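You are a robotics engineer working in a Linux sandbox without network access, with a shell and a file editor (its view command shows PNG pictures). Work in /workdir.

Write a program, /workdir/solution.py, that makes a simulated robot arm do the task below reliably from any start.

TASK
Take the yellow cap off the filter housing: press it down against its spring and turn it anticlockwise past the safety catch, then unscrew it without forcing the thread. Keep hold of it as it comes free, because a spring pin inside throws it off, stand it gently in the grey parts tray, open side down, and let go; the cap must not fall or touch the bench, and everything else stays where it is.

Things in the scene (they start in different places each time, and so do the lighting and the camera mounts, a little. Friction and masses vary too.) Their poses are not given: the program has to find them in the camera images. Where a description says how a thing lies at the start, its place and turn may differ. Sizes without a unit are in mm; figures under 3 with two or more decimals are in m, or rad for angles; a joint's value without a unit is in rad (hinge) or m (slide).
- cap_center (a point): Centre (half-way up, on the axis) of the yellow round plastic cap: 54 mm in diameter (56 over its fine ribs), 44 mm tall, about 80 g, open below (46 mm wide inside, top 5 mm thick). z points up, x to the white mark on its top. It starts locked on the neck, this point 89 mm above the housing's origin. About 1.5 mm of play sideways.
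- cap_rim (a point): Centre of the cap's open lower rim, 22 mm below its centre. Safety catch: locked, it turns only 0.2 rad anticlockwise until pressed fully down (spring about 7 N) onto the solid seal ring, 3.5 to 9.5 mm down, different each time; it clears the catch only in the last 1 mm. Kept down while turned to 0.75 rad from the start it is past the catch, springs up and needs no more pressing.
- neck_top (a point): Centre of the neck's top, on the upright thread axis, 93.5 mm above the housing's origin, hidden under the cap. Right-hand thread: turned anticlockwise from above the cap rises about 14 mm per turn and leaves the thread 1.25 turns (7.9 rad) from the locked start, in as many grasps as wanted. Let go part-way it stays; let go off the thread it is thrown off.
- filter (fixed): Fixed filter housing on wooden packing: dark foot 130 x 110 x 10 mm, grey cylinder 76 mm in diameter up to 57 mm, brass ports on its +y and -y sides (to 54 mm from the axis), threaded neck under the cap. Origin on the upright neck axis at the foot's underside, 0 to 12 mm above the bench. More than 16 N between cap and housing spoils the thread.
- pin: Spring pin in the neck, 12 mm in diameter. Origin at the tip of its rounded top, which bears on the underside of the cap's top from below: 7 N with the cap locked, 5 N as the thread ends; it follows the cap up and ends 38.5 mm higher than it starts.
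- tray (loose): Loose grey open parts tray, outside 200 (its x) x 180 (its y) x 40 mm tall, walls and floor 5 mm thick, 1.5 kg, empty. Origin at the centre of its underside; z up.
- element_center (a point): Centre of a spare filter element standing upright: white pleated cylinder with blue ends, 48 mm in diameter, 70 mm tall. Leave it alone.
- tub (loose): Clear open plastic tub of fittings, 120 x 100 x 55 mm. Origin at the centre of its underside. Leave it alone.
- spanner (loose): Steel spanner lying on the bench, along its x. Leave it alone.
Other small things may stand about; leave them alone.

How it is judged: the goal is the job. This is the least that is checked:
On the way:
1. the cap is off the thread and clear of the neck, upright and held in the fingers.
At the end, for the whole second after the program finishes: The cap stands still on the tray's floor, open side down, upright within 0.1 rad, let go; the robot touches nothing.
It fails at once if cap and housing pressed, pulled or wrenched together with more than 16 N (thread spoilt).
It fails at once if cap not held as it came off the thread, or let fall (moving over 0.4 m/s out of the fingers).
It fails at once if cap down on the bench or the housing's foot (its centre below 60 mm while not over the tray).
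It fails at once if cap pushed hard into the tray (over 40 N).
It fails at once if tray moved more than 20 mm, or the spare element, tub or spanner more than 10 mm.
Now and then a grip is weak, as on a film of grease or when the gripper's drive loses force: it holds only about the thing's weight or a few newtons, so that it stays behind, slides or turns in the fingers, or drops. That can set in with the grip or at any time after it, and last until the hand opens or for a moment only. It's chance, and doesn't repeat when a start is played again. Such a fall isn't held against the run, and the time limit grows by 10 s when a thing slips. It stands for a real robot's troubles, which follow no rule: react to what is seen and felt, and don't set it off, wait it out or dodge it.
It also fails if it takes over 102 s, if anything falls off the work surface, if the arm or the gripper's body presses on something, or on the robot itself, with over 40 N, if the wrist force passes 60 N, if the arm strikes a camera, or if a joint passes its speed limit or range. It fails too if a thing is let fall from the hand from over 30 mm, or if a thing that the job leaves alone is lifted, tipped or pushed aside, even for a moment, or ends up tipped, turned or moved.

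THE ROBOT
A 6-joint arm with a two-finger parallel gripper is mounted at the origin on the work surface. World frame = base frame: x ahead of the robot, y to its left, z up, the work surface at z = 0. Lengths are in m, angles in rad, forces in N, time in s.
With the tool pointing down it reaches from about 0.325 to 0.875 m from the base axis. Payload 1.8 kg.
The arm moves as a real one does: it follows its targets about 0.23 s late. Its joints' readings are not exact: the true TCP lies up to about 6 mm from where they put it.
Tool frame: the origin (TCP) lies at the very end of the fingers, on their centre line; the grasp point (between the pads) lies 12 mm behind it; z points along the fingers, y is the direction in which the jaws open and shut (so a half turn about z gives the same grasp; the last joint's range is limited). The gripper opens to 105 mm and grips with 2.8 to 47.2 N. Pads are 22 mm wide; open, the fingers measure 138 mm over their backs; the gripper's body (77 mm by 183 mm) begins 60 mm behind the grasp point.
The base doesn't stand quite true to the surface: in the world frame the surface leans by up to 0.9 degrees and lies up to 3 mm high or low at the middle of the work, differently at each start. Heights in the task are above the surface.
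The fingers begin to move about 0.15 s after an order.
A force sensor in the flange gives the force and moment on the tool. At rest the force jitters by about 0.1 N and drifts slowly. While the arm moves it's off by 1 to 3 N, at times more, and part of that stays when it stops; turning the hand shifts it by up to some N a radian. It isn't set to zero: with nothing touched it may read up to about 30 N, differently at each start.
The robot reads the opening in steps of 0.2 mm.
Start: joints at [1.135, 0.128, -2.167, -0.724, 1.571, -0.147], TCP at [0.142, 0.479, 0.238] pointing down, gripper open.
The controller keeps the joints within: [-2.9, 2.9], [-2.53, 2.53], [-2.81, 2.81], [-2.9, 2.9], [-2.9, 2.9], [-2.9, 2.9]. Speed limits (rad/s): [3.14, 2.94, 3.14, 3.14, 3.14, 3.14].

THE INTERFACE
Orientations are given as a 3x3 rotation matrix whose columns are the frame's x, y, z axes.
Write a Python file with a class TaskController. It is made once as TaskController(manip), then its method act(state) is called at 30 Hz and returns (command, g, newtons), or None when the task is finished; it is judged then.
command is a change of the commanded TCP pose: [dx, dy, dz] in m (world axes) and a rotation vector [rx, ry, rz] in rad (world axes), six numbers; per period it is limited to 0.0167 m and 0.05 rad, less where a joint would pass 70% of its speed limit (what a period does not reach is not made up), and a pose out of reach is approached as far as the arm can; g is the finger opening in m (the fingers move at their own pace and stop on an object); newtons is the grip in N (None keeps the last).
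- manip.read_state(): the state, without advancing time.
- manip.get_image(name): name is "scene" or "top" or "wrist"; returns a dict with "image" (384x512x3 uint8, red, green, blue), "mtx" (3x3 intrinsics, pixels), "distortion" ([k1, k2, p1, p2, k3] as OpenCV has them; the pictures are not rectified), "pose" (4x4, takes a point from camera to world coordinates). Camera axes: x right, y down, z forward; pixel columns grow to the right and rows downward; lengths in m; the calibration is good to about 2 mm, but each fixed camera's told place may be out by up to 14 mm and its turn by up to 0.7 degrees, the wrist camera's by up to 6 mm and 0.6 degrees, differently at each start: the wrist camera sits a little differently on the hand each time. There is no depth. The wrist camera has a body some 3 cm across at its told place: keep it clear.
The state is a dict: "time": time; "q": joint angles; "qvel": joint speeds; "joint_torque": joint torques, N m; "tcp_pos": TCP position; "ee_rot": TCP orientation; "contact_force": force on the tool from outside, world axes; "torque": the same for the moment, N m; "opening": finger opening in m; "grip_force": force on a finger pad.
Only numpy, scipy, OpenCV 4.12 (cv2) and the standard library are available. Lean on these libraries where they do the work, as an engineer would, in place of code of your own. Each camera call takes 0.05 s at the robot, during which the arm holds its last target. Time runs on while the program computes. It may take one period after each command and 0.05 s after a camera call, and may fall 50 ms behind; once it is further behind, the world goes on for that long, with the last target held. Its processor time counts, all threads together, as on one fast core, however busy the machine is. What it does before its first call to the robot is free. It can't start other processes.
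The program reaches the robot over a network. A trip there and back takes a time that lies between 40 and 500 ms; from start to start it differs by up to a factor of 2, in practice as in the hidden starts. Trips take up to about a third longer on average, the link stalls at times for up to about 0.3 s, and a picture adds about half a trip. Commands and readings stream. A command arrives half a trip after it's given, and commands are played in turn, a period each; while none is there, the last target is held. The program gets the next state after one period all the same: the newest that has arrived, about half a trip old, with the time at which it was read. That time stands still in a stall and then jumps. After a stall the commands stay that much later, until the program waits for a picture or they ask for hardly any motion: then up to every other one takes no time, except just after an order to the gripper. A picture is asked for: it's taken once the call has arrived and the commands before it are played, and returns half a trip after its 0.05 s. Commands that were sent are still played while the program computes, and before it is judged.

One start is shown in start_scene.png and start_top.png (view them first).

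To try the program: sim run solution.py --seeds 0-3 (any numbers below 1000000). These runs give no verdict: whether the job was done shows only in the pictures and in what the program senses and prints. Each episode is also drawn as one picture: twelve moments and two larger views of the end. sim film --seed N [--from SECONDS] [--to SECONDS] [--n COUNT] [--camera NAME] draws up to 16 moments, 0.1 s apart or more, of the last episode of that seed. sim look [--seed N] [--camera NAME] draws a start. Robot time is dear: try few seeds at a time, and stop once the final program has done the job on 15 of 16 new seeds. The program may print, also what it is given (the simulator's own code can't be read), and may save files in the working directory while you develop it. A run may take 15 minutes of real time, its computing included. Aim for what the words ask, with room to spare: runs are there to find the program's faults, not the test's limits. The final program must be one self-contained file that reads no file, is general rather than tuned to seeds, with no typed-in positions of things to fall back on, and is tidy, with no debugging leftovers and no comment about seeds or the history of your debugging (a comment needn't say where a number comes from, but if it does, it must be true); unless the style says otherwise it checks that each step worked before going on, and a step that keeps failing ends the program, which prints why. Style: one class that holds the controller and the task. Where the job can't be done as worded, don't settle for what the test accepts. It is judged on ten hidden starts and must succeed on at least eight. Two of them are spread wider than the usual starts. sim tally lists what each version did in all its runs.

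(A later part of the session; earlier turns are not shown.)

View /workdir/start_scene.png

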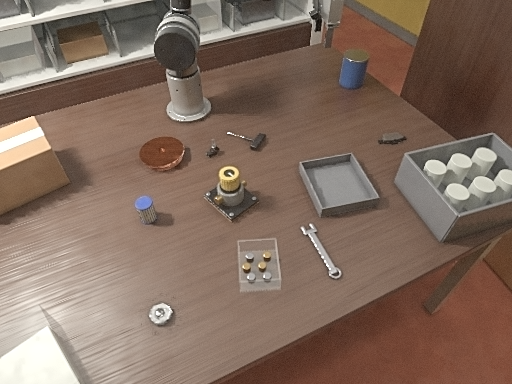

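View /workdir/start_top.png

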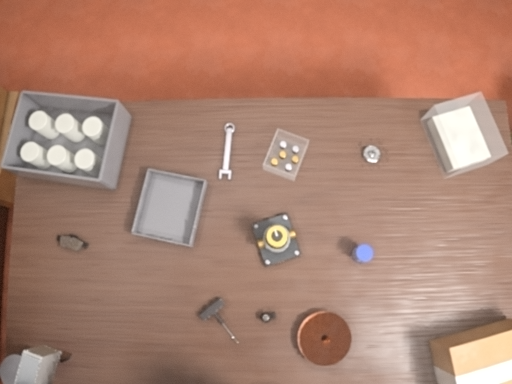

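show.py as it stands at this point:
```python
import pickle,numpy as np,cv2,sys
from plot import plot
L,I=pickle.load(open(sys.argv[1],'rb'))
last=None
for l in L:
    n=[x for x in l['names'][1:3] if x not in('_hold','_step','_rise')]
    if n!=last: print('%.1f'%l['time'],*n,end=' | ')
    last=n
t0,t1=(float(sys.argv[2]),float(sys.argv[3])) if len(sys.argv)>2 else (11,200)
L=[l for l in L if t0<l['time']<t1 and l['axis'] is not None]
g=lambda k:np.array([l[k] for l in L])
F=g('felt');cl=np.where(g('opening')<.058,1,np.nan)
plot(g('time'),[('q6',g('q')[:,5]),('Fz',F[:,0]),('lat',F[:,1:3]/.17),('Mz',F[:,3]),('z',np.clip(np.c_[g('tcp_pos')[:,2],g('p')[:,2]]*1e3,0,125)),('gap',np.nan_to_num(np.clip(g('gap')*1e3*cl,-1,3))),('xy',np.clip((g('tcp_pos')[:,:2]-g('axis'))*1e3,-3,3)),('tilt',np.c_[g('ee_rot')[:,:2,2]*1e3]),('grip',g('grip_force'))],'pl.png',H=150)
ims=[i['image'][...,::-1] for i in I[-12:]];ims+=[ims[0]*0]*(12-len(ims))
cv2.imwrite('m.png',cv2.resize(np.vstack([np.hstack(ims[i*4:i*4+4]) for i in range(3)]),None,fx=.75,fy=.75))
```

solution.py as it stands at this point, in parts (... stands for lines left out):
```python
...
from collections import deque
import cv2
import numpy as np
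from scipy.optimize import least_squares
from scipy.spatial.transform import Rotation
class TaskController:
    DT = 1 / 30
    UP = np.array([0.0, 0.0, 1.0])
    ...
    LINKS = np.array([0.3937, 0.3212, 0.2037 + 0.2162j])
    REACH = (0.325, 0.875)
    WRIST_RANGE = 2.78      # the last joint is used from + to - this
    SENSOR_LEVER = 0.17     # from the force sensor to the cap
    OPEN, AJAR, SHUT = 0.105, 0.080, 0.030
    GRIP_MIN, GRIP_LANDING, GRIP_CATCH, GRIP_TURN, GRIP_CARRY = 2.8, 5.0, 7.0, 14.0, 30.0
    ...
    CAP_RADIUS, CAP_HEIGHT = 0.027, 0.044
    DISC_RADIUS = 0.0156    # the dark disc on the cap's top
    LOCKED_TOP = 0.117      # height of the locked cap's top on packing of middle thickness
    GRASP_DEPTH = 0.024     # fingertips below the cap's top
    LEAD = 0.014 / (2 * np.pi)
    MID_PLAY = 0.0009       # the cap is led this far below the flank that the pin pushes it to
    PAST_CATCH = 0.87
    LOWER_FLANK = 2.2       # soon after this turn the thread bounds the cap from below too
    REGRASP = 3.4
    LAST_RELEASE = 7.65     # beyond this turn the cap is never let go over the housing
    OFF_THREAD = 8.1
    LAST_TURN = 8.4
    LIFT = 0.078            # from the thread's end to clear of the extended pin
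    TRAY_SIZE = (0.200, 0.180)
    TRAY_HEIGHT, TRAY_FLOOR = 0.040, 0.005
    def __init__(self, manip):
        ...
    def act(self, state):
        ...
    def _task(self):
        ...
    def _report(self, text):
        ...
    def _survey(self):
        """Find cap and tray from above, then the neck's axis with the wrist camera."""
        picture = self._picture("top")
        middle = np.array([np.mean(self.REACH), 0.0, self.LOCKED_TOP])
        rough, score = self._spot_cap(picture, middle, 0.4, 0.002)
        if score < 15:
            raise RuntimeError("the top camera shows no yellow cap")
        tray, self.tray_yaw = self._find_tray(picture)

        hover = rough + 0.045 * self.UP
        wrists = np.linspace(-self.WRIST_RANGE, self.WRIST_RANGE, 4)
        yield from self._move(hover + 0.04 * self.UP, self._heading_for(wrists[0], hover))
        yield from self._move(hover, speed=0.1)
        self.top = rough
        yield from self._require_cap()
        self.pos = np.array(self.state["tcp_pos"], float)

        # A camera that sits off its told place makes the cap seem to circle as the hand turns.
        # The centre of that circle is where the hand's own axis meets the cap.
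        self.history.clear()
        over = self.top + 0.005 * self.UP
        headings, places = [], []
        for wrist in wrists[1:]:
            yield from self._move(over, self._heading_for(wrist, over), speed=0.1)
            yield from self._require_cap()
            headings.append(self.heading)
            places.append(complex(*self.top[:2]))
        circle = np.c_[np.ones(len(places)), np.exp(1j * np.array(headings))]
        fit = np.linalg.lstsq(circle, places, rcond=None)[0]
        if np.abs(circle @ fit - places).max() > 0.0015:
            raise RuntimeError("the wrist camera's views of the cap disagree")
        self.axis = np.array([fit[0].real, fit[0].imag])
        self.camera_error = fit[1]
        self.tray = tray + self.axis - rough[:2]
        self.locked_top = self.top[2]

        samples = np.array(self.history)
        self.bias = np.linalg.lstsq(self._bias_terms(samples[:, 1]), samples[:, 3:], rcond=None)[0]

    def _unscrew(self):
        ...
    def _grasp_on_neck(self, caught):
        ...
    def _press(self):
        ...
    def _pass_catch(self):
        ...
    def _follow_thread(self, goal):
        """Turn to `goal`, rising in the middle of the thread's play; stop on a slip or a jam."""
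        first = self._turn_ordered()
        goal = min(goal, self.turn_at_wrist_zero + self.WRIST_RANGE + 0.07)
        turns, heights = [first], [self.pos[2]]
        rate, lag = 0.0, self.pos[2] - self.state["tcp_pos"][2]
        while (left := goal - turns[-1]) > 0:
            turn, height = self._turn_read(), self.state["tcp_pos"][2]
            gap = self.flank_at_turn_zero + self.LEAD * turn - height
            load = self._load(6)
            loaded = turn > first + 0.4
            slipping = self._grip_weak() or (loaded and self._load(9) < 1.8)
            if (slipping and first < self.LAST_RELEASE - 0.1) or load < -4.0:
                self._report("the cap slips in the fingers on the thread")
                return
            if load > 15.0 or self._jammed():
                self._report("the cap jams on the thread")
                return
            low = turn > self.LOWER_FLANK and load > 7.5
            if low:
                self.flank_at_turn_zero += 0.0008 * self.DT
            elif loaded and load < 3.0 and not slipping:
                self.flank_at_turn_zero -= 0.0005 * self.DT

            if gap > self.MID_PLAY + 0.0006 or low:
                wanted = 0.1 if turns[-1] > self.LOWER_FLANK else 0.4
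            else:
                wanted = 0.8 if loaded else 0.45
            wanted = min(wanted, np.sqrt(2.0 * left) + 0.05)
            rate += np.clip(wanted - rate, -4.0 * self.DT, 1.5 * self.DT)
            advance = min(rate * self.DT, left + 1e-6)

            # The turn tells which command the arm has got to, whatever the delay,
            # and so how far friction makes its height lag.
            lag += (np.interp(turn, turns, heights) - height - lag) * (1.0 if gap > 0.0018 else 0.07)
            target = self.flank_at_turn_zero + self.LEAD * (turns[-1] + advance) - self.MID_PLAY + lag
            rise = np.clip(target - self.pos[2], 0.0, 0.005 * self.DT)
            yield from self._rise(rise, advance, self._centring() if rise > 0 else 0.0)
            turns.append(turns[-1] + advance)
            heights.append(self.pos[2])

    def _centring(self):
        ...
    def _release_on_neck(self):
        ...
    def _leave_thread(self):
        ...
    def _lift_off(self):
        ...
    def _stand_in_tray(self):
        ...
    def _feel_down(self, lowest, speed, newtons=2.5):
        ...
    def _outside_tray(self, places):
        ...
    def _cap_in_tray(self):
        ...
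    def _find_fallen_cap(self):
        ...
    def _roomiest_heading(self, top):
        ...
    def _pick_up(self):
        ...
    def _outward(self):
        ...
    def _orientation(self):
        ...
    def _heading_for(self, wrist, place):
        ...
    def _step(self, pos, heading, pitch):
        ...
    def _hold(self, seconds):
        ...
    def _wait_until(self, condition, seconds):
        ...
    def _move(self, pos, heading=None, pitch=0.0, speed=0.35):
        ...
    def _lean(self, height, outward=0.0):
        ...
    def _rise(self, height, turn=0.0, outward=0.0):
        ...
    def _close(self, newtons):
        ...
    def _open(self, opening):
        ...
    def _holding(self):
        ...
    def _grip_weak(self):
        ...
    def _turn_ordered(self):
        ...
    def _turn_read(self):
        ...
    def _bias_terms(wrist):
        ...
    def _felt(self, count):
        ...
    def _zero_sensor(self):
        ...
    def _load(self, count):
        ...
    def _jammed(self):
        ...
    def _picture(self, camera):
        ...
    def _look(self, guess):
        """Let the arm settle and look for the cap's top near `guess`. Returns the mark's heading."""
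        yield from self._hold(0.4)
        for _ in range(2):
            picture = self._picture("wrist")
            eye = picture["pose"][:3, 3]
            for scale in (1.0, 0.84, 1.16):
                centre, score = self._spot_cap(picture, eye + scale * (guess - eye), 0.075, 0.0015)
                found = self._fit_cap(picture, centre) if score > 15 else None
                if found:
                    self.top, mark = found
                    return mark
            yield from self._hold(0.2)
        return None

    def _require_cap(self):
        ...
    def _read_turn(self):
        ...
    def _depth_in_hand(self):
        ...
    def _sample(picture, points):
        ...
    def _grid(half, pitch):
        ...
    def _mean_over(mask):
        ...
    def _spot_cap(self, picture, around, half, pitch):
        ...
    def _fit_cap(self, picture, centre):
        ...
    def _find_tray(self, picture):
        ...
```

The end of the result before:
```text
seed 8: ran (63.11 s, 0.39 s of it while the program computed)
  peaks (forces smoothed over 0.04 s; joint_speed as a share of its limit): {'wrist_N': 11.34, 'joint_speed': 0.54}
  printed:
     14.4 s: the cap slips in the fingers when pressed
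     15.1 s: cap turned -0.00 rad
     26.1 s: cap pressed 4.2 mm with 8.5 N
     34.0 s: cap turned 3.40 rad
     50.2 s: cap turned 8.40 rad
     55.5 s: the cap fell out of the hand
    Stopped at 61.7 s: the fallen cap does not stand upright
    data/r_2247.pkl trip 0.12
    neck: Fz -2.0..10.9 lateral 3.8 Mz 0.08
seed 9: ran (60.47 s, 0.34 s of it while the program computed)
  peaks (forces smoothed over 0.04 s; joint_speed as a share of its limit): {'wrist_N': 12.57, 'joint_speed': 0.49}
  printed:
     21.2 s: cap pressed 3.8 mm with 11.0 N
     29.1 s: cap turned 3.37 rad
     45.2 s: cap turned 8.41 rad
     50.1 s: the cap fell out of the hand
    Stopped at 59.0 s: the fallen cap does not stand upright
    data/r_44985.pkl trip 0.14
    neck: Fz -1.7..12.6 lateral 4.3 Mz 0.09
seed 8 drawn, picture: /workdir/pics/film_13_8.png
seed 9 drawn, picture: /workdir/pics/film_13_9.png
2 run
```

```bash
cd /workdir; python3 show.py data/r_2247.pkl; python3 -c "
import pickle,cv2,numpy as np
o=[]
for f in ('2247','44985'):
  L,I=pickle.load(open('data/r_%s.pkl'%f,'rb')); o.append(np.hstack([i['image'][...,::-1] for i in I[-4:-1]]))
cv2.imwrite('m.png',np.vstack(o))"; sim film --seed 8 --from 52.5 --to 55.5 --n 12;  sim film --seed 9 --from 48 --to 51 --n 12
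```

View /workdir/m.png

View /workdir/pl.png

```text
0.0 _survey _move | 3.6 _survey _require_cap | 4.0 _survey _move | 6.0 _survey _require_cap | 6.4 _survey _move | 8.5 _survey _require_cap | 8.9 _survey _move | 11.0 _survey _require_cap | 11.4 _unscrew _grasp_on_neck | 14.3 _unscrew _press | 14.4 _unscrew _read_turn | 14.8 _unscrew _release_on_neck | 16.8 _unscrew _grasp_on_neck | 19.9 _unscrew _press | 26.1 _unscrew _pass_catch | 28.6 _unscrew _follow_thread | 33.4 _unscrew _read_turn | 33.8 _unscrew _release_on_neck | 35.7 _unscrew _grasp_on_neck | 42.4 _unscrew _follow_thread | 49.5 _unscrew _read_turn | 49.9 _lift_off | 51.7 _lift_off _move | 53.0 _stand_in_tray _move | 55.5 _find_fallen_cap _move | 57.8 _find_fallen_cap | 58.1 _find_fallen_cap _move | 60.4 _find_fallen_cap _look | 61.7 | picture: /workdir/pics/part_0_8.png
picture: /workdir/pics/part_1_9.png
```

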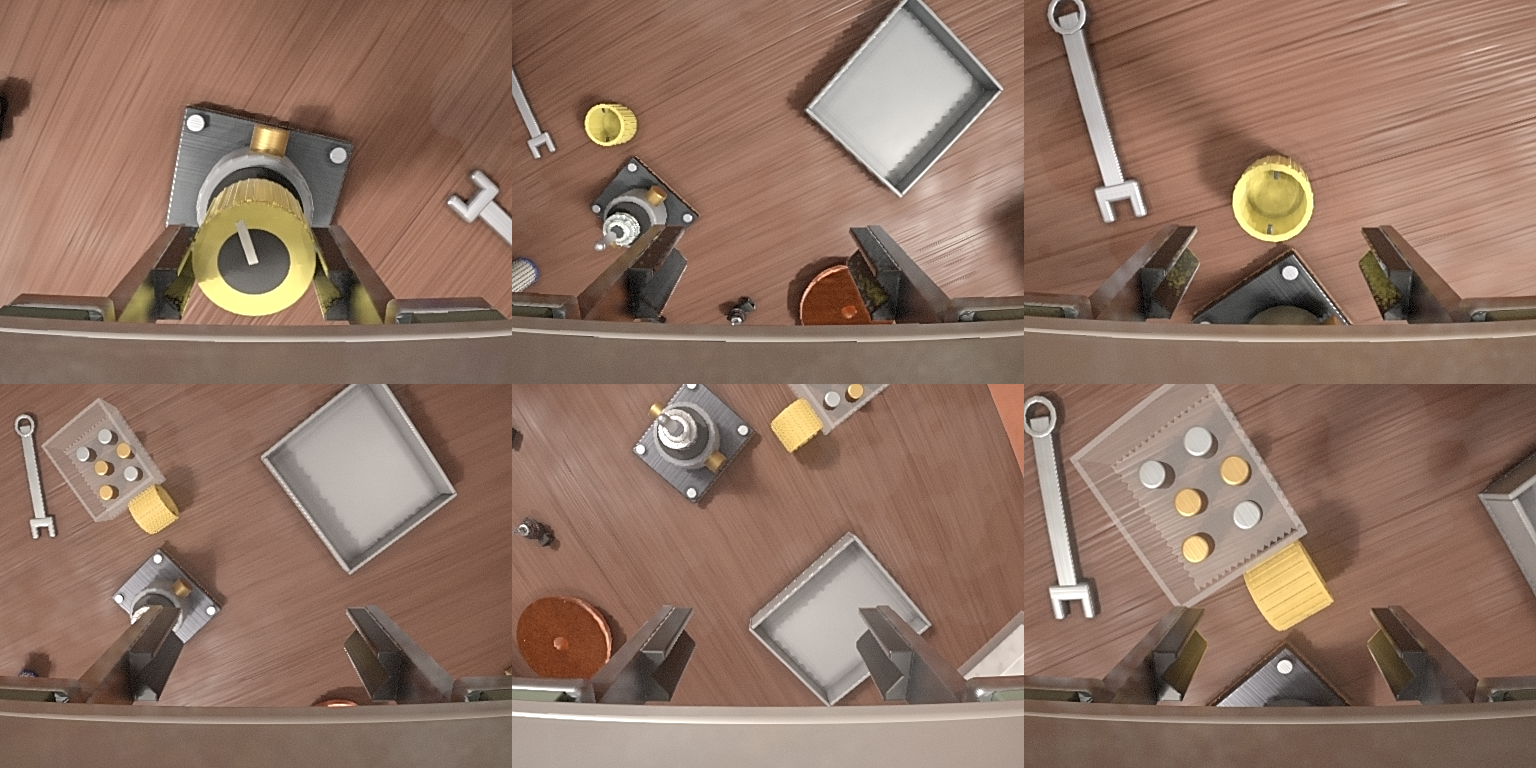

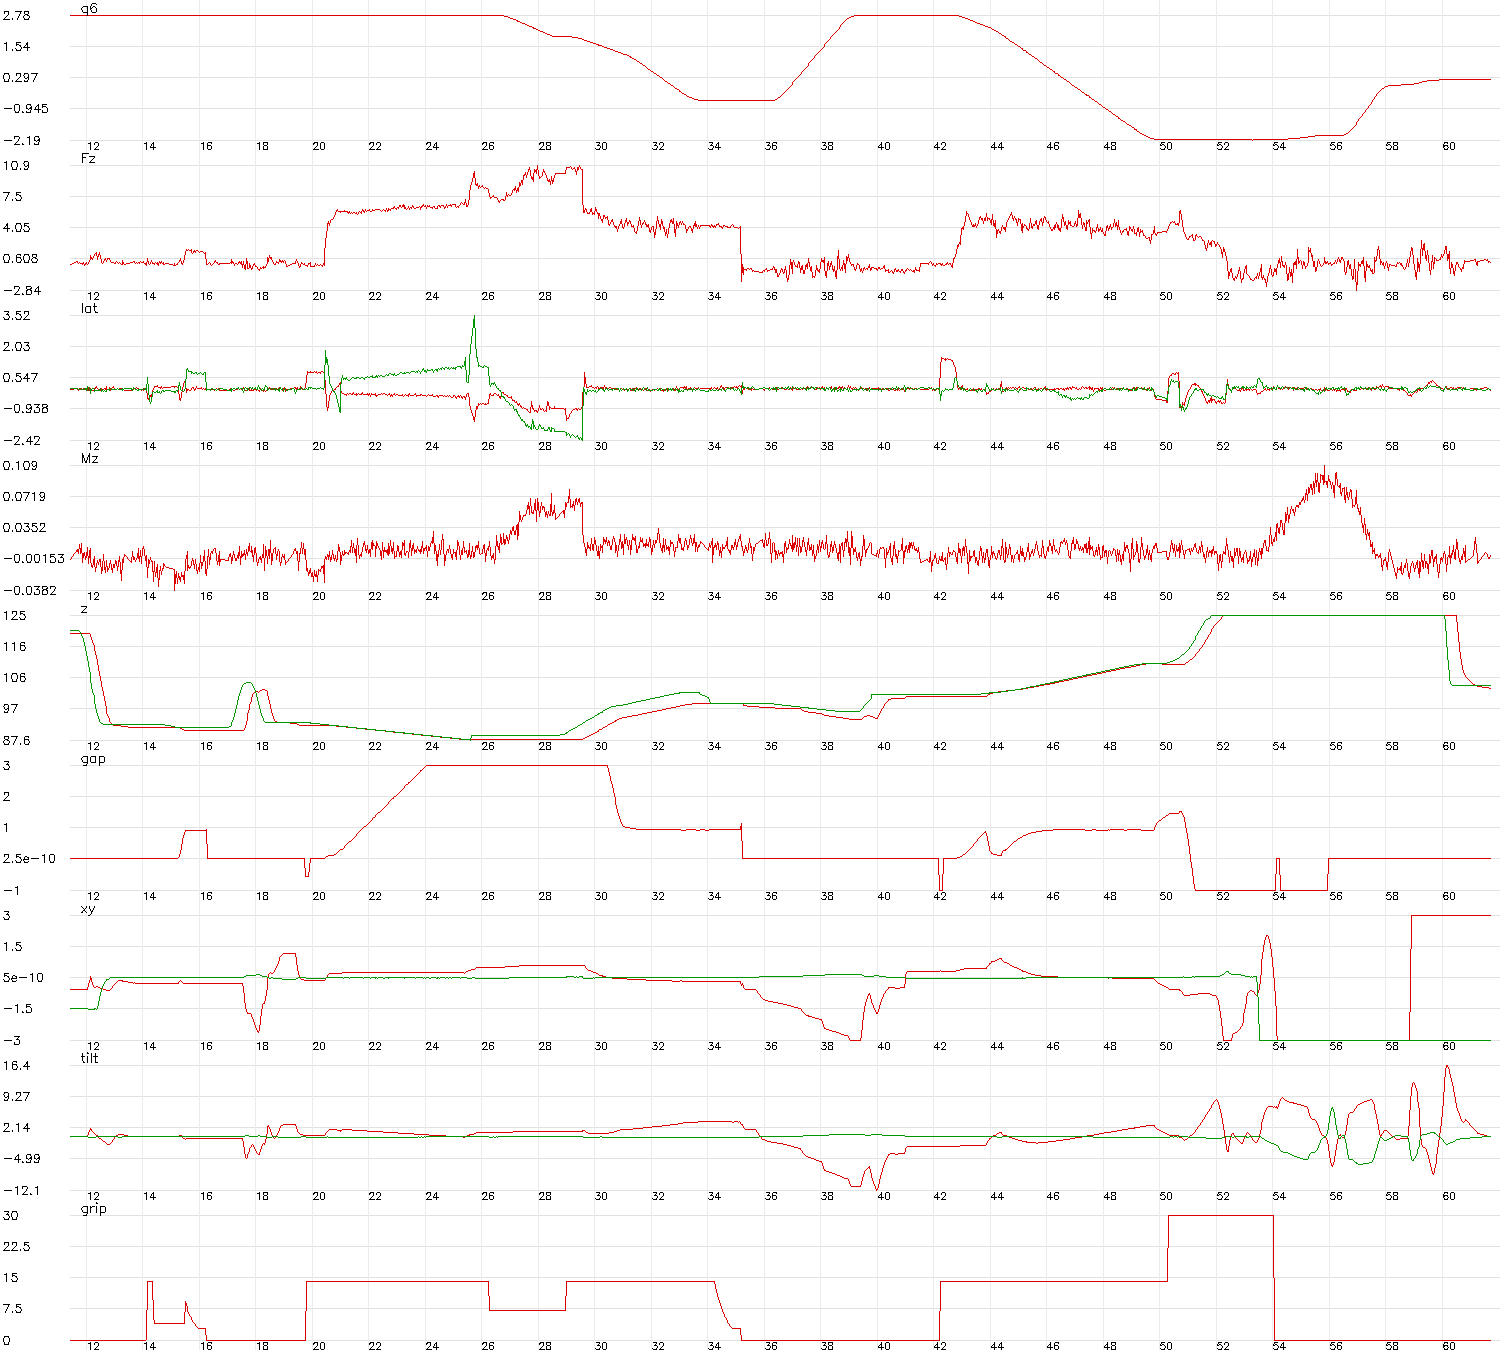

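```bash
cd /workdir; python3 - <<'E'
s=open('solution.py').read()
def rep(a,b):
    global s
    assert s.count(a)==1,a
    s=s.replace(a,b)
rep('''        self.top = rough
        yield from self._require_cap()
        self.pos = np.array(self.state["tcp_pos"], float)
''','''        yield from self._hold(0.4)
        self.top = rough
        yield from self._require_cap()
        self.pos = np.array(self.state["tcp_pos"], float)   # the settled arm is on its target
''')
rep('''        rate, lag = 0.0, self.pos[2] - self.state["tcp_pos"][2]
''','''        lag = self.pos[2] - self.state["tcp_pos"][2] - 0.00035      # the shoulder breaks loose with a jump
        rate = 0.0
''')
rep('''            lag += (np.interp(turn, turns, heights) - height - lag) * (1.0 if gap > 0.0018 else 0.07)
''','''            if heights[-1] > heights[0]:
                lag += (np.interp(turn, turns, heights) - height - lag) * (1.0 if gap > 0.0018 else 0.07)
''')
open('solution.py','w').write(s)
E
sed -i 's/d>0.11/d>0.17/' droptail.py
cat solution.py logtail.py droptail.py > dev_drop.py; sim run dev_drop.py --seeds 10-11
```

```text
seed 10: ran (62.25 s, 0.45 s of it while the program computed)
  peaks (forces smoothed over 0.04 s; joint_speed as a share of its limit): {'wrist_N': 12.16, 'joint_speed': 0.48}
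  printed:
     24.6 s: cap pressed 6.1 mm with 9.4 N
     32.7 s: cap turned 3.38 rad
     48.5 s: cap turned 8.41 rad
     54.7 s: the cap fell out of the hand
     60.8 s: the cap stands in the tray
    data/r_30072.pkl trip 0.15
    neck: Fz -2.2..12.2 lateral 3.5 Mz 0.08
seed 11: ran (63.2 s, 0.28 s of it while the program computed)
  peaks (forces smoothed over 0.04 s; joint_speed as a share of its limit): {'wrist_N': 12.0, 'joint_speed': 0.54}
  printed:
     27.0 s: cap pressed 9.2 mm with 11.3 N
     35.2 s: cap turned 3.42 rad
     50.5 s: cap turned 8.40 rad
     55.5 s: the cap fell out of the hand
    Stopped at 61.8 s: the fallen cap does not stand upright
    data/r_68158.pkl trip 0.09
    neck: Fz -2.1..12.4 lateral 4.3 Mz 0.07
seed 10 drawn, picture: /workdir/pics/film_15_10.png
seed 11 drawn, picture: /workdir/pics/film_15_11.png
2 run
```

```bash
cd /workdir; python3 show.py data/r_68158.pkl; python3 -c "
import pickle,cv2,numpy as np
o=[]
for f in ('30072','68158'):
  L,I=pickle.load(open('data/r_%s.pkl'%f,'rb')); o.append(np.hstack([i['image'][...,::-1] for i in I[-3:]]))
cv2.imwrite('m.png',np.vstack(o))"; sim film --seed 11 --from 54.2 --to 55.8 --n 16
```

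View /workdir/m.png

View /workdir/pl.png

```text
0.0 _survey _move | 3.4 _survey | 3.8 _survey _require_cap | 4.2 _survey _move | 6.3 _survey _require_cap | 6.7 _survey _move | 8.7 _survey _require_cap | 9.1 _survey _move | 11.2 _survey _require_cap | 11.6 _unscrew _grasp_on_neck | 15.0 _unscrew _press | 27.0 _unscrew _pass_catch | 29.4 _unscrew _follow_thread | 34.7 _unscrew _read_turn | 35.1 _unscrew _release_on_neck | 36.9 _unscrew _grasp_on_neck | 42.7 _unscrew _follow_thread | 49.9 _unscrew _read_turn | 50.3 _lift_off | 52.0 _lift_off _move | 53.3 _stand_in_tray _move | 55.5 _find_fallen_cap _move | 58.3 _find_fallen_cap | 58.6 _find_fallen_cap _move | 60.6 _find_fallen_cap _look | 61.8 | picture: /workdir/pics/part_2_11.png
```

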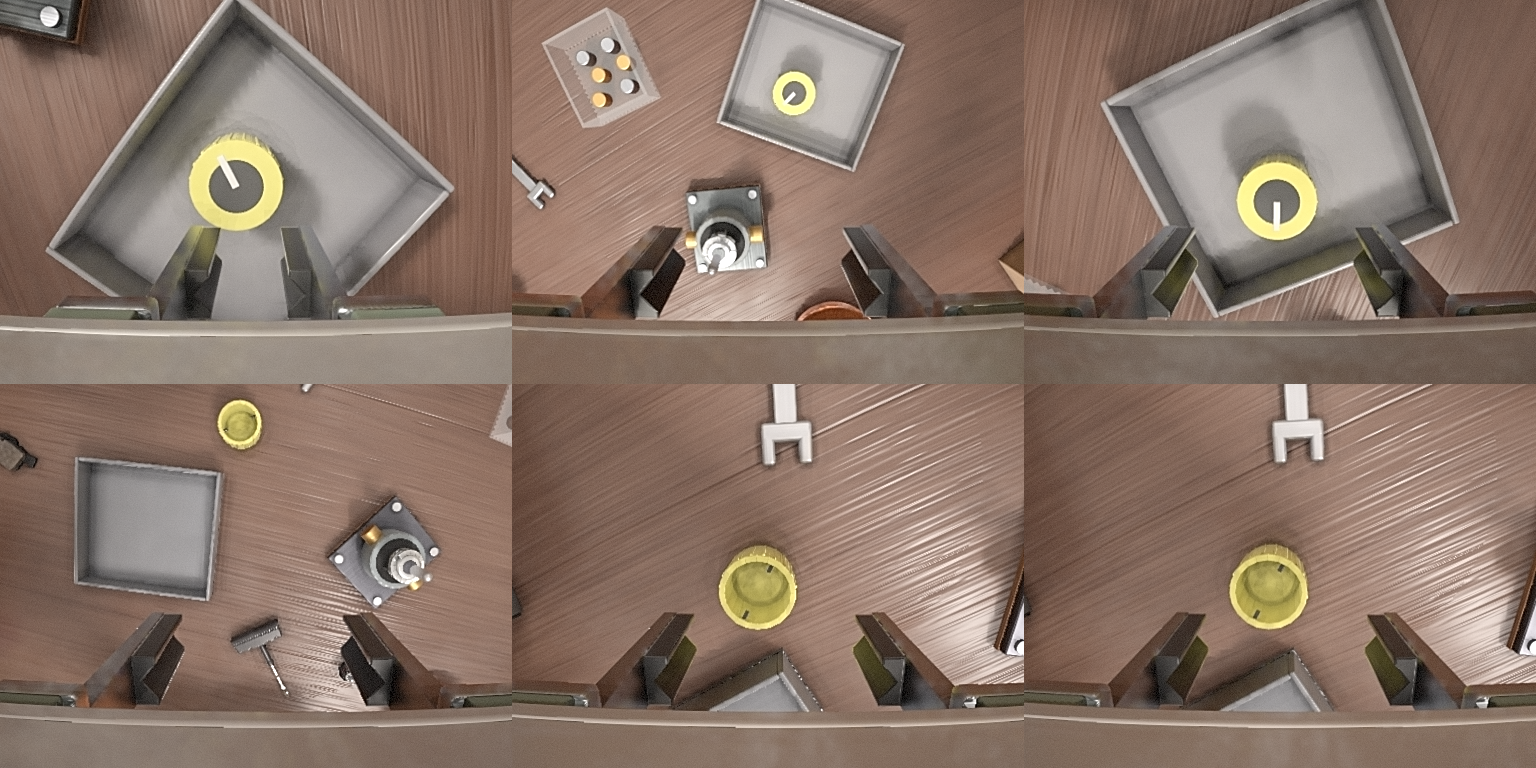

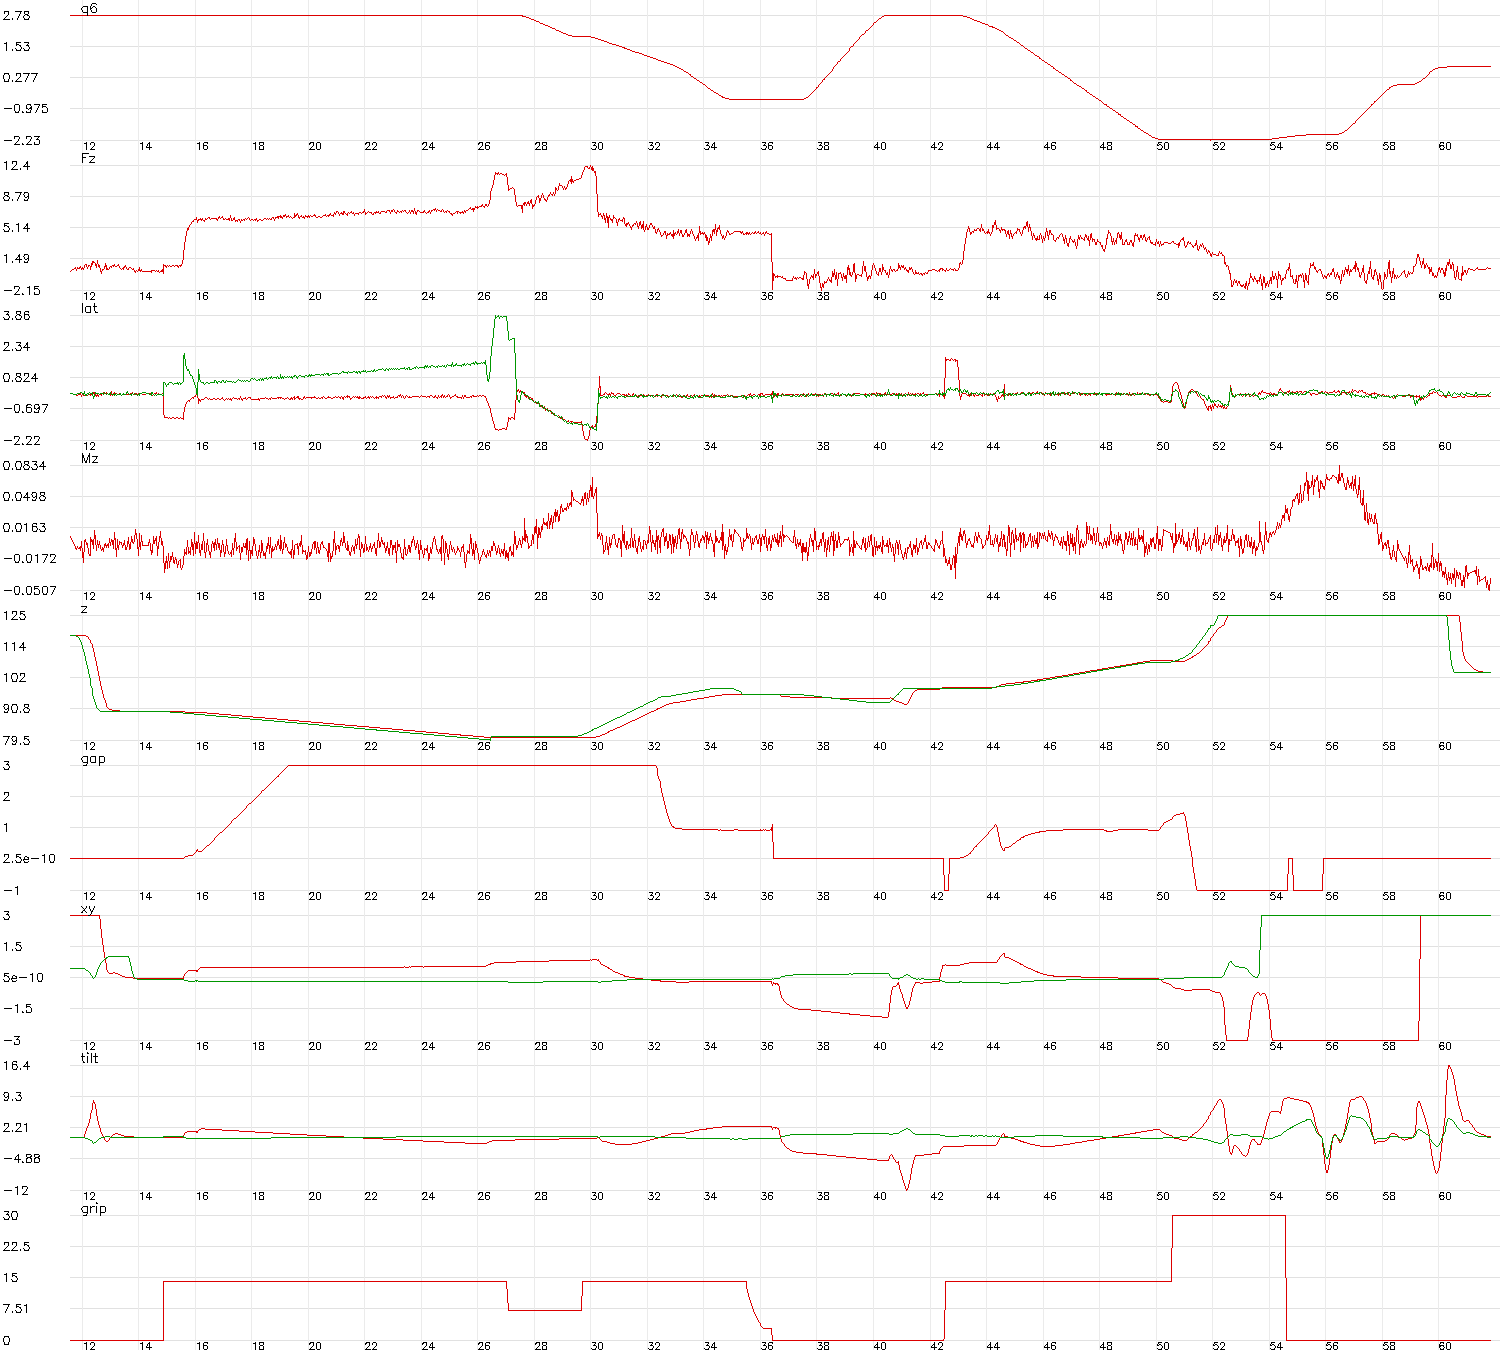

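```bash
cd /workdir; sed -i 's/elif loaded and load < 3.0 and/elif loaded and load < 2.6 and/; s/self._load(9) < 1.8)/self._load(9) < 1.5)/' solution.py
cat > inj.py <<'E'

_B2=TaskController
class TaskController(_B2):
    """fault injection. FAULTS: (turn at onset, seconds or None = until the hand opens, kind)"""
    cur=None; dropped=False
    def act(s,st):
        if s.cur and s.cur[2]=='grease': st=dict(st,grip_force=float(s.grip))
        r=super().act(st)
        if not r: return r
        n=s.log[-1]['names']
        if not s.cur and FAULTS and ('_pass_catch' in n or '_follow_thread' in n) and s._turn_ordered()>FAULTS[0][0]:
            s.cur=FAULTS.pop(0); s.t0=st['time']; print('inject',s.cur,s.t0)
        if s.cur:
            if s.opening>.06 or (s.cur[1] and st['time']>s.t0+s.cur[1]): s.cur=None
            elif s.cur[2]=='grease': return r[0],.0555,r[2]
            else: return r[0],r[1],2.8
        return r
    def _stand_in_tray(s):
        if DROP and not s.dropped:
            s.dropped=True; u=(s.tray-s.axis)/np.linalg.norm(s.tray-s.axis); p=s.axis+.17*u
            yield from s._move(np.r_[p,s.pos[2]]); yield from s._move(np.r_[p,.06],speed=.2); yield from s._hold(.3); yield from s._open(.07)
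            return False
        return (yield from super()._stand_in_tray())
E
mk(){ (cat solution.py logtail.py; echo "FAULTS=$2; DROP=$3"; cat inj.py) > $1; }
mk injA.py "[(0.5,0.4,'grease'),(5.5,None,'grease')]" False
mk injB.py "[(7.75,None,'drive')]" True
sim run injA.py --seeds 12; sim run injB.py --seeds 8
```

```text
seed 12: ran (86.71 s, 0.49 s of it while the program computed)
  peaks (forces smoothed over 0.04 s; joint_speed as a share of its limit): {'wrist_N': 10.93, 'joint_speed': 0.56}
  printed:
     29.1 s: cap pressed 10.2 mm with 8.9 N
    inject (0.5, 0.4, 'grease') 30.3583
     30.8 s: the cap does not stay down for the catch
     31.4 s: cap turned 0.65 rad
     42.4 s: cap turned 3.41 rad
    inject (5.5, None, 'grease') 52.8833
     53.4 s: the cap slips in the fingers on the thread
     54.1 s: cap turned 5.44 rad
     61.2 s: the cap slips in the fingers on the thread
     61.9 s: cap turned 5.96 rad
     72.0 s: cap turned 8.40 rad
     85.2 s: the cap stands in the tray
    data/r_37630.pkl trip 0.15
    neck: Fz -1.6..9.2 lateral 6.2 Mz 0.06
seed 12 drawn, picture: /workdir/pics/film_16_12.png
1 run
seed 8: ran (76.92 s, 0.47 s of it while the program computed)
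  peaks (forces smoothed over 0.04 s; joint_speed as a share of its limit): {'wrist_N': 11.41, 'joint_speed': 0.54}
  printed:
     21.1 s: cap pressed 4.2 mm with 8.1 N
     28.9 s: cap turned 3.40 rad
    inject (7.75, None, 'drive') 42.7
     43.0 s: the cap slips in the fingers on the thread
     43.7 s: cap turned 7.94 rad
     51.7 s: the cap fell out of the hand
     75.5 s: the cap stands in the tray
    data/r_2247.pkl trip 0.13
    neck: Fz -1.7..11.2 lateral 4.3 Mz 0.07
seed 8 drawn, picture: /workdir/pics/film_17_8.png
1 run
```

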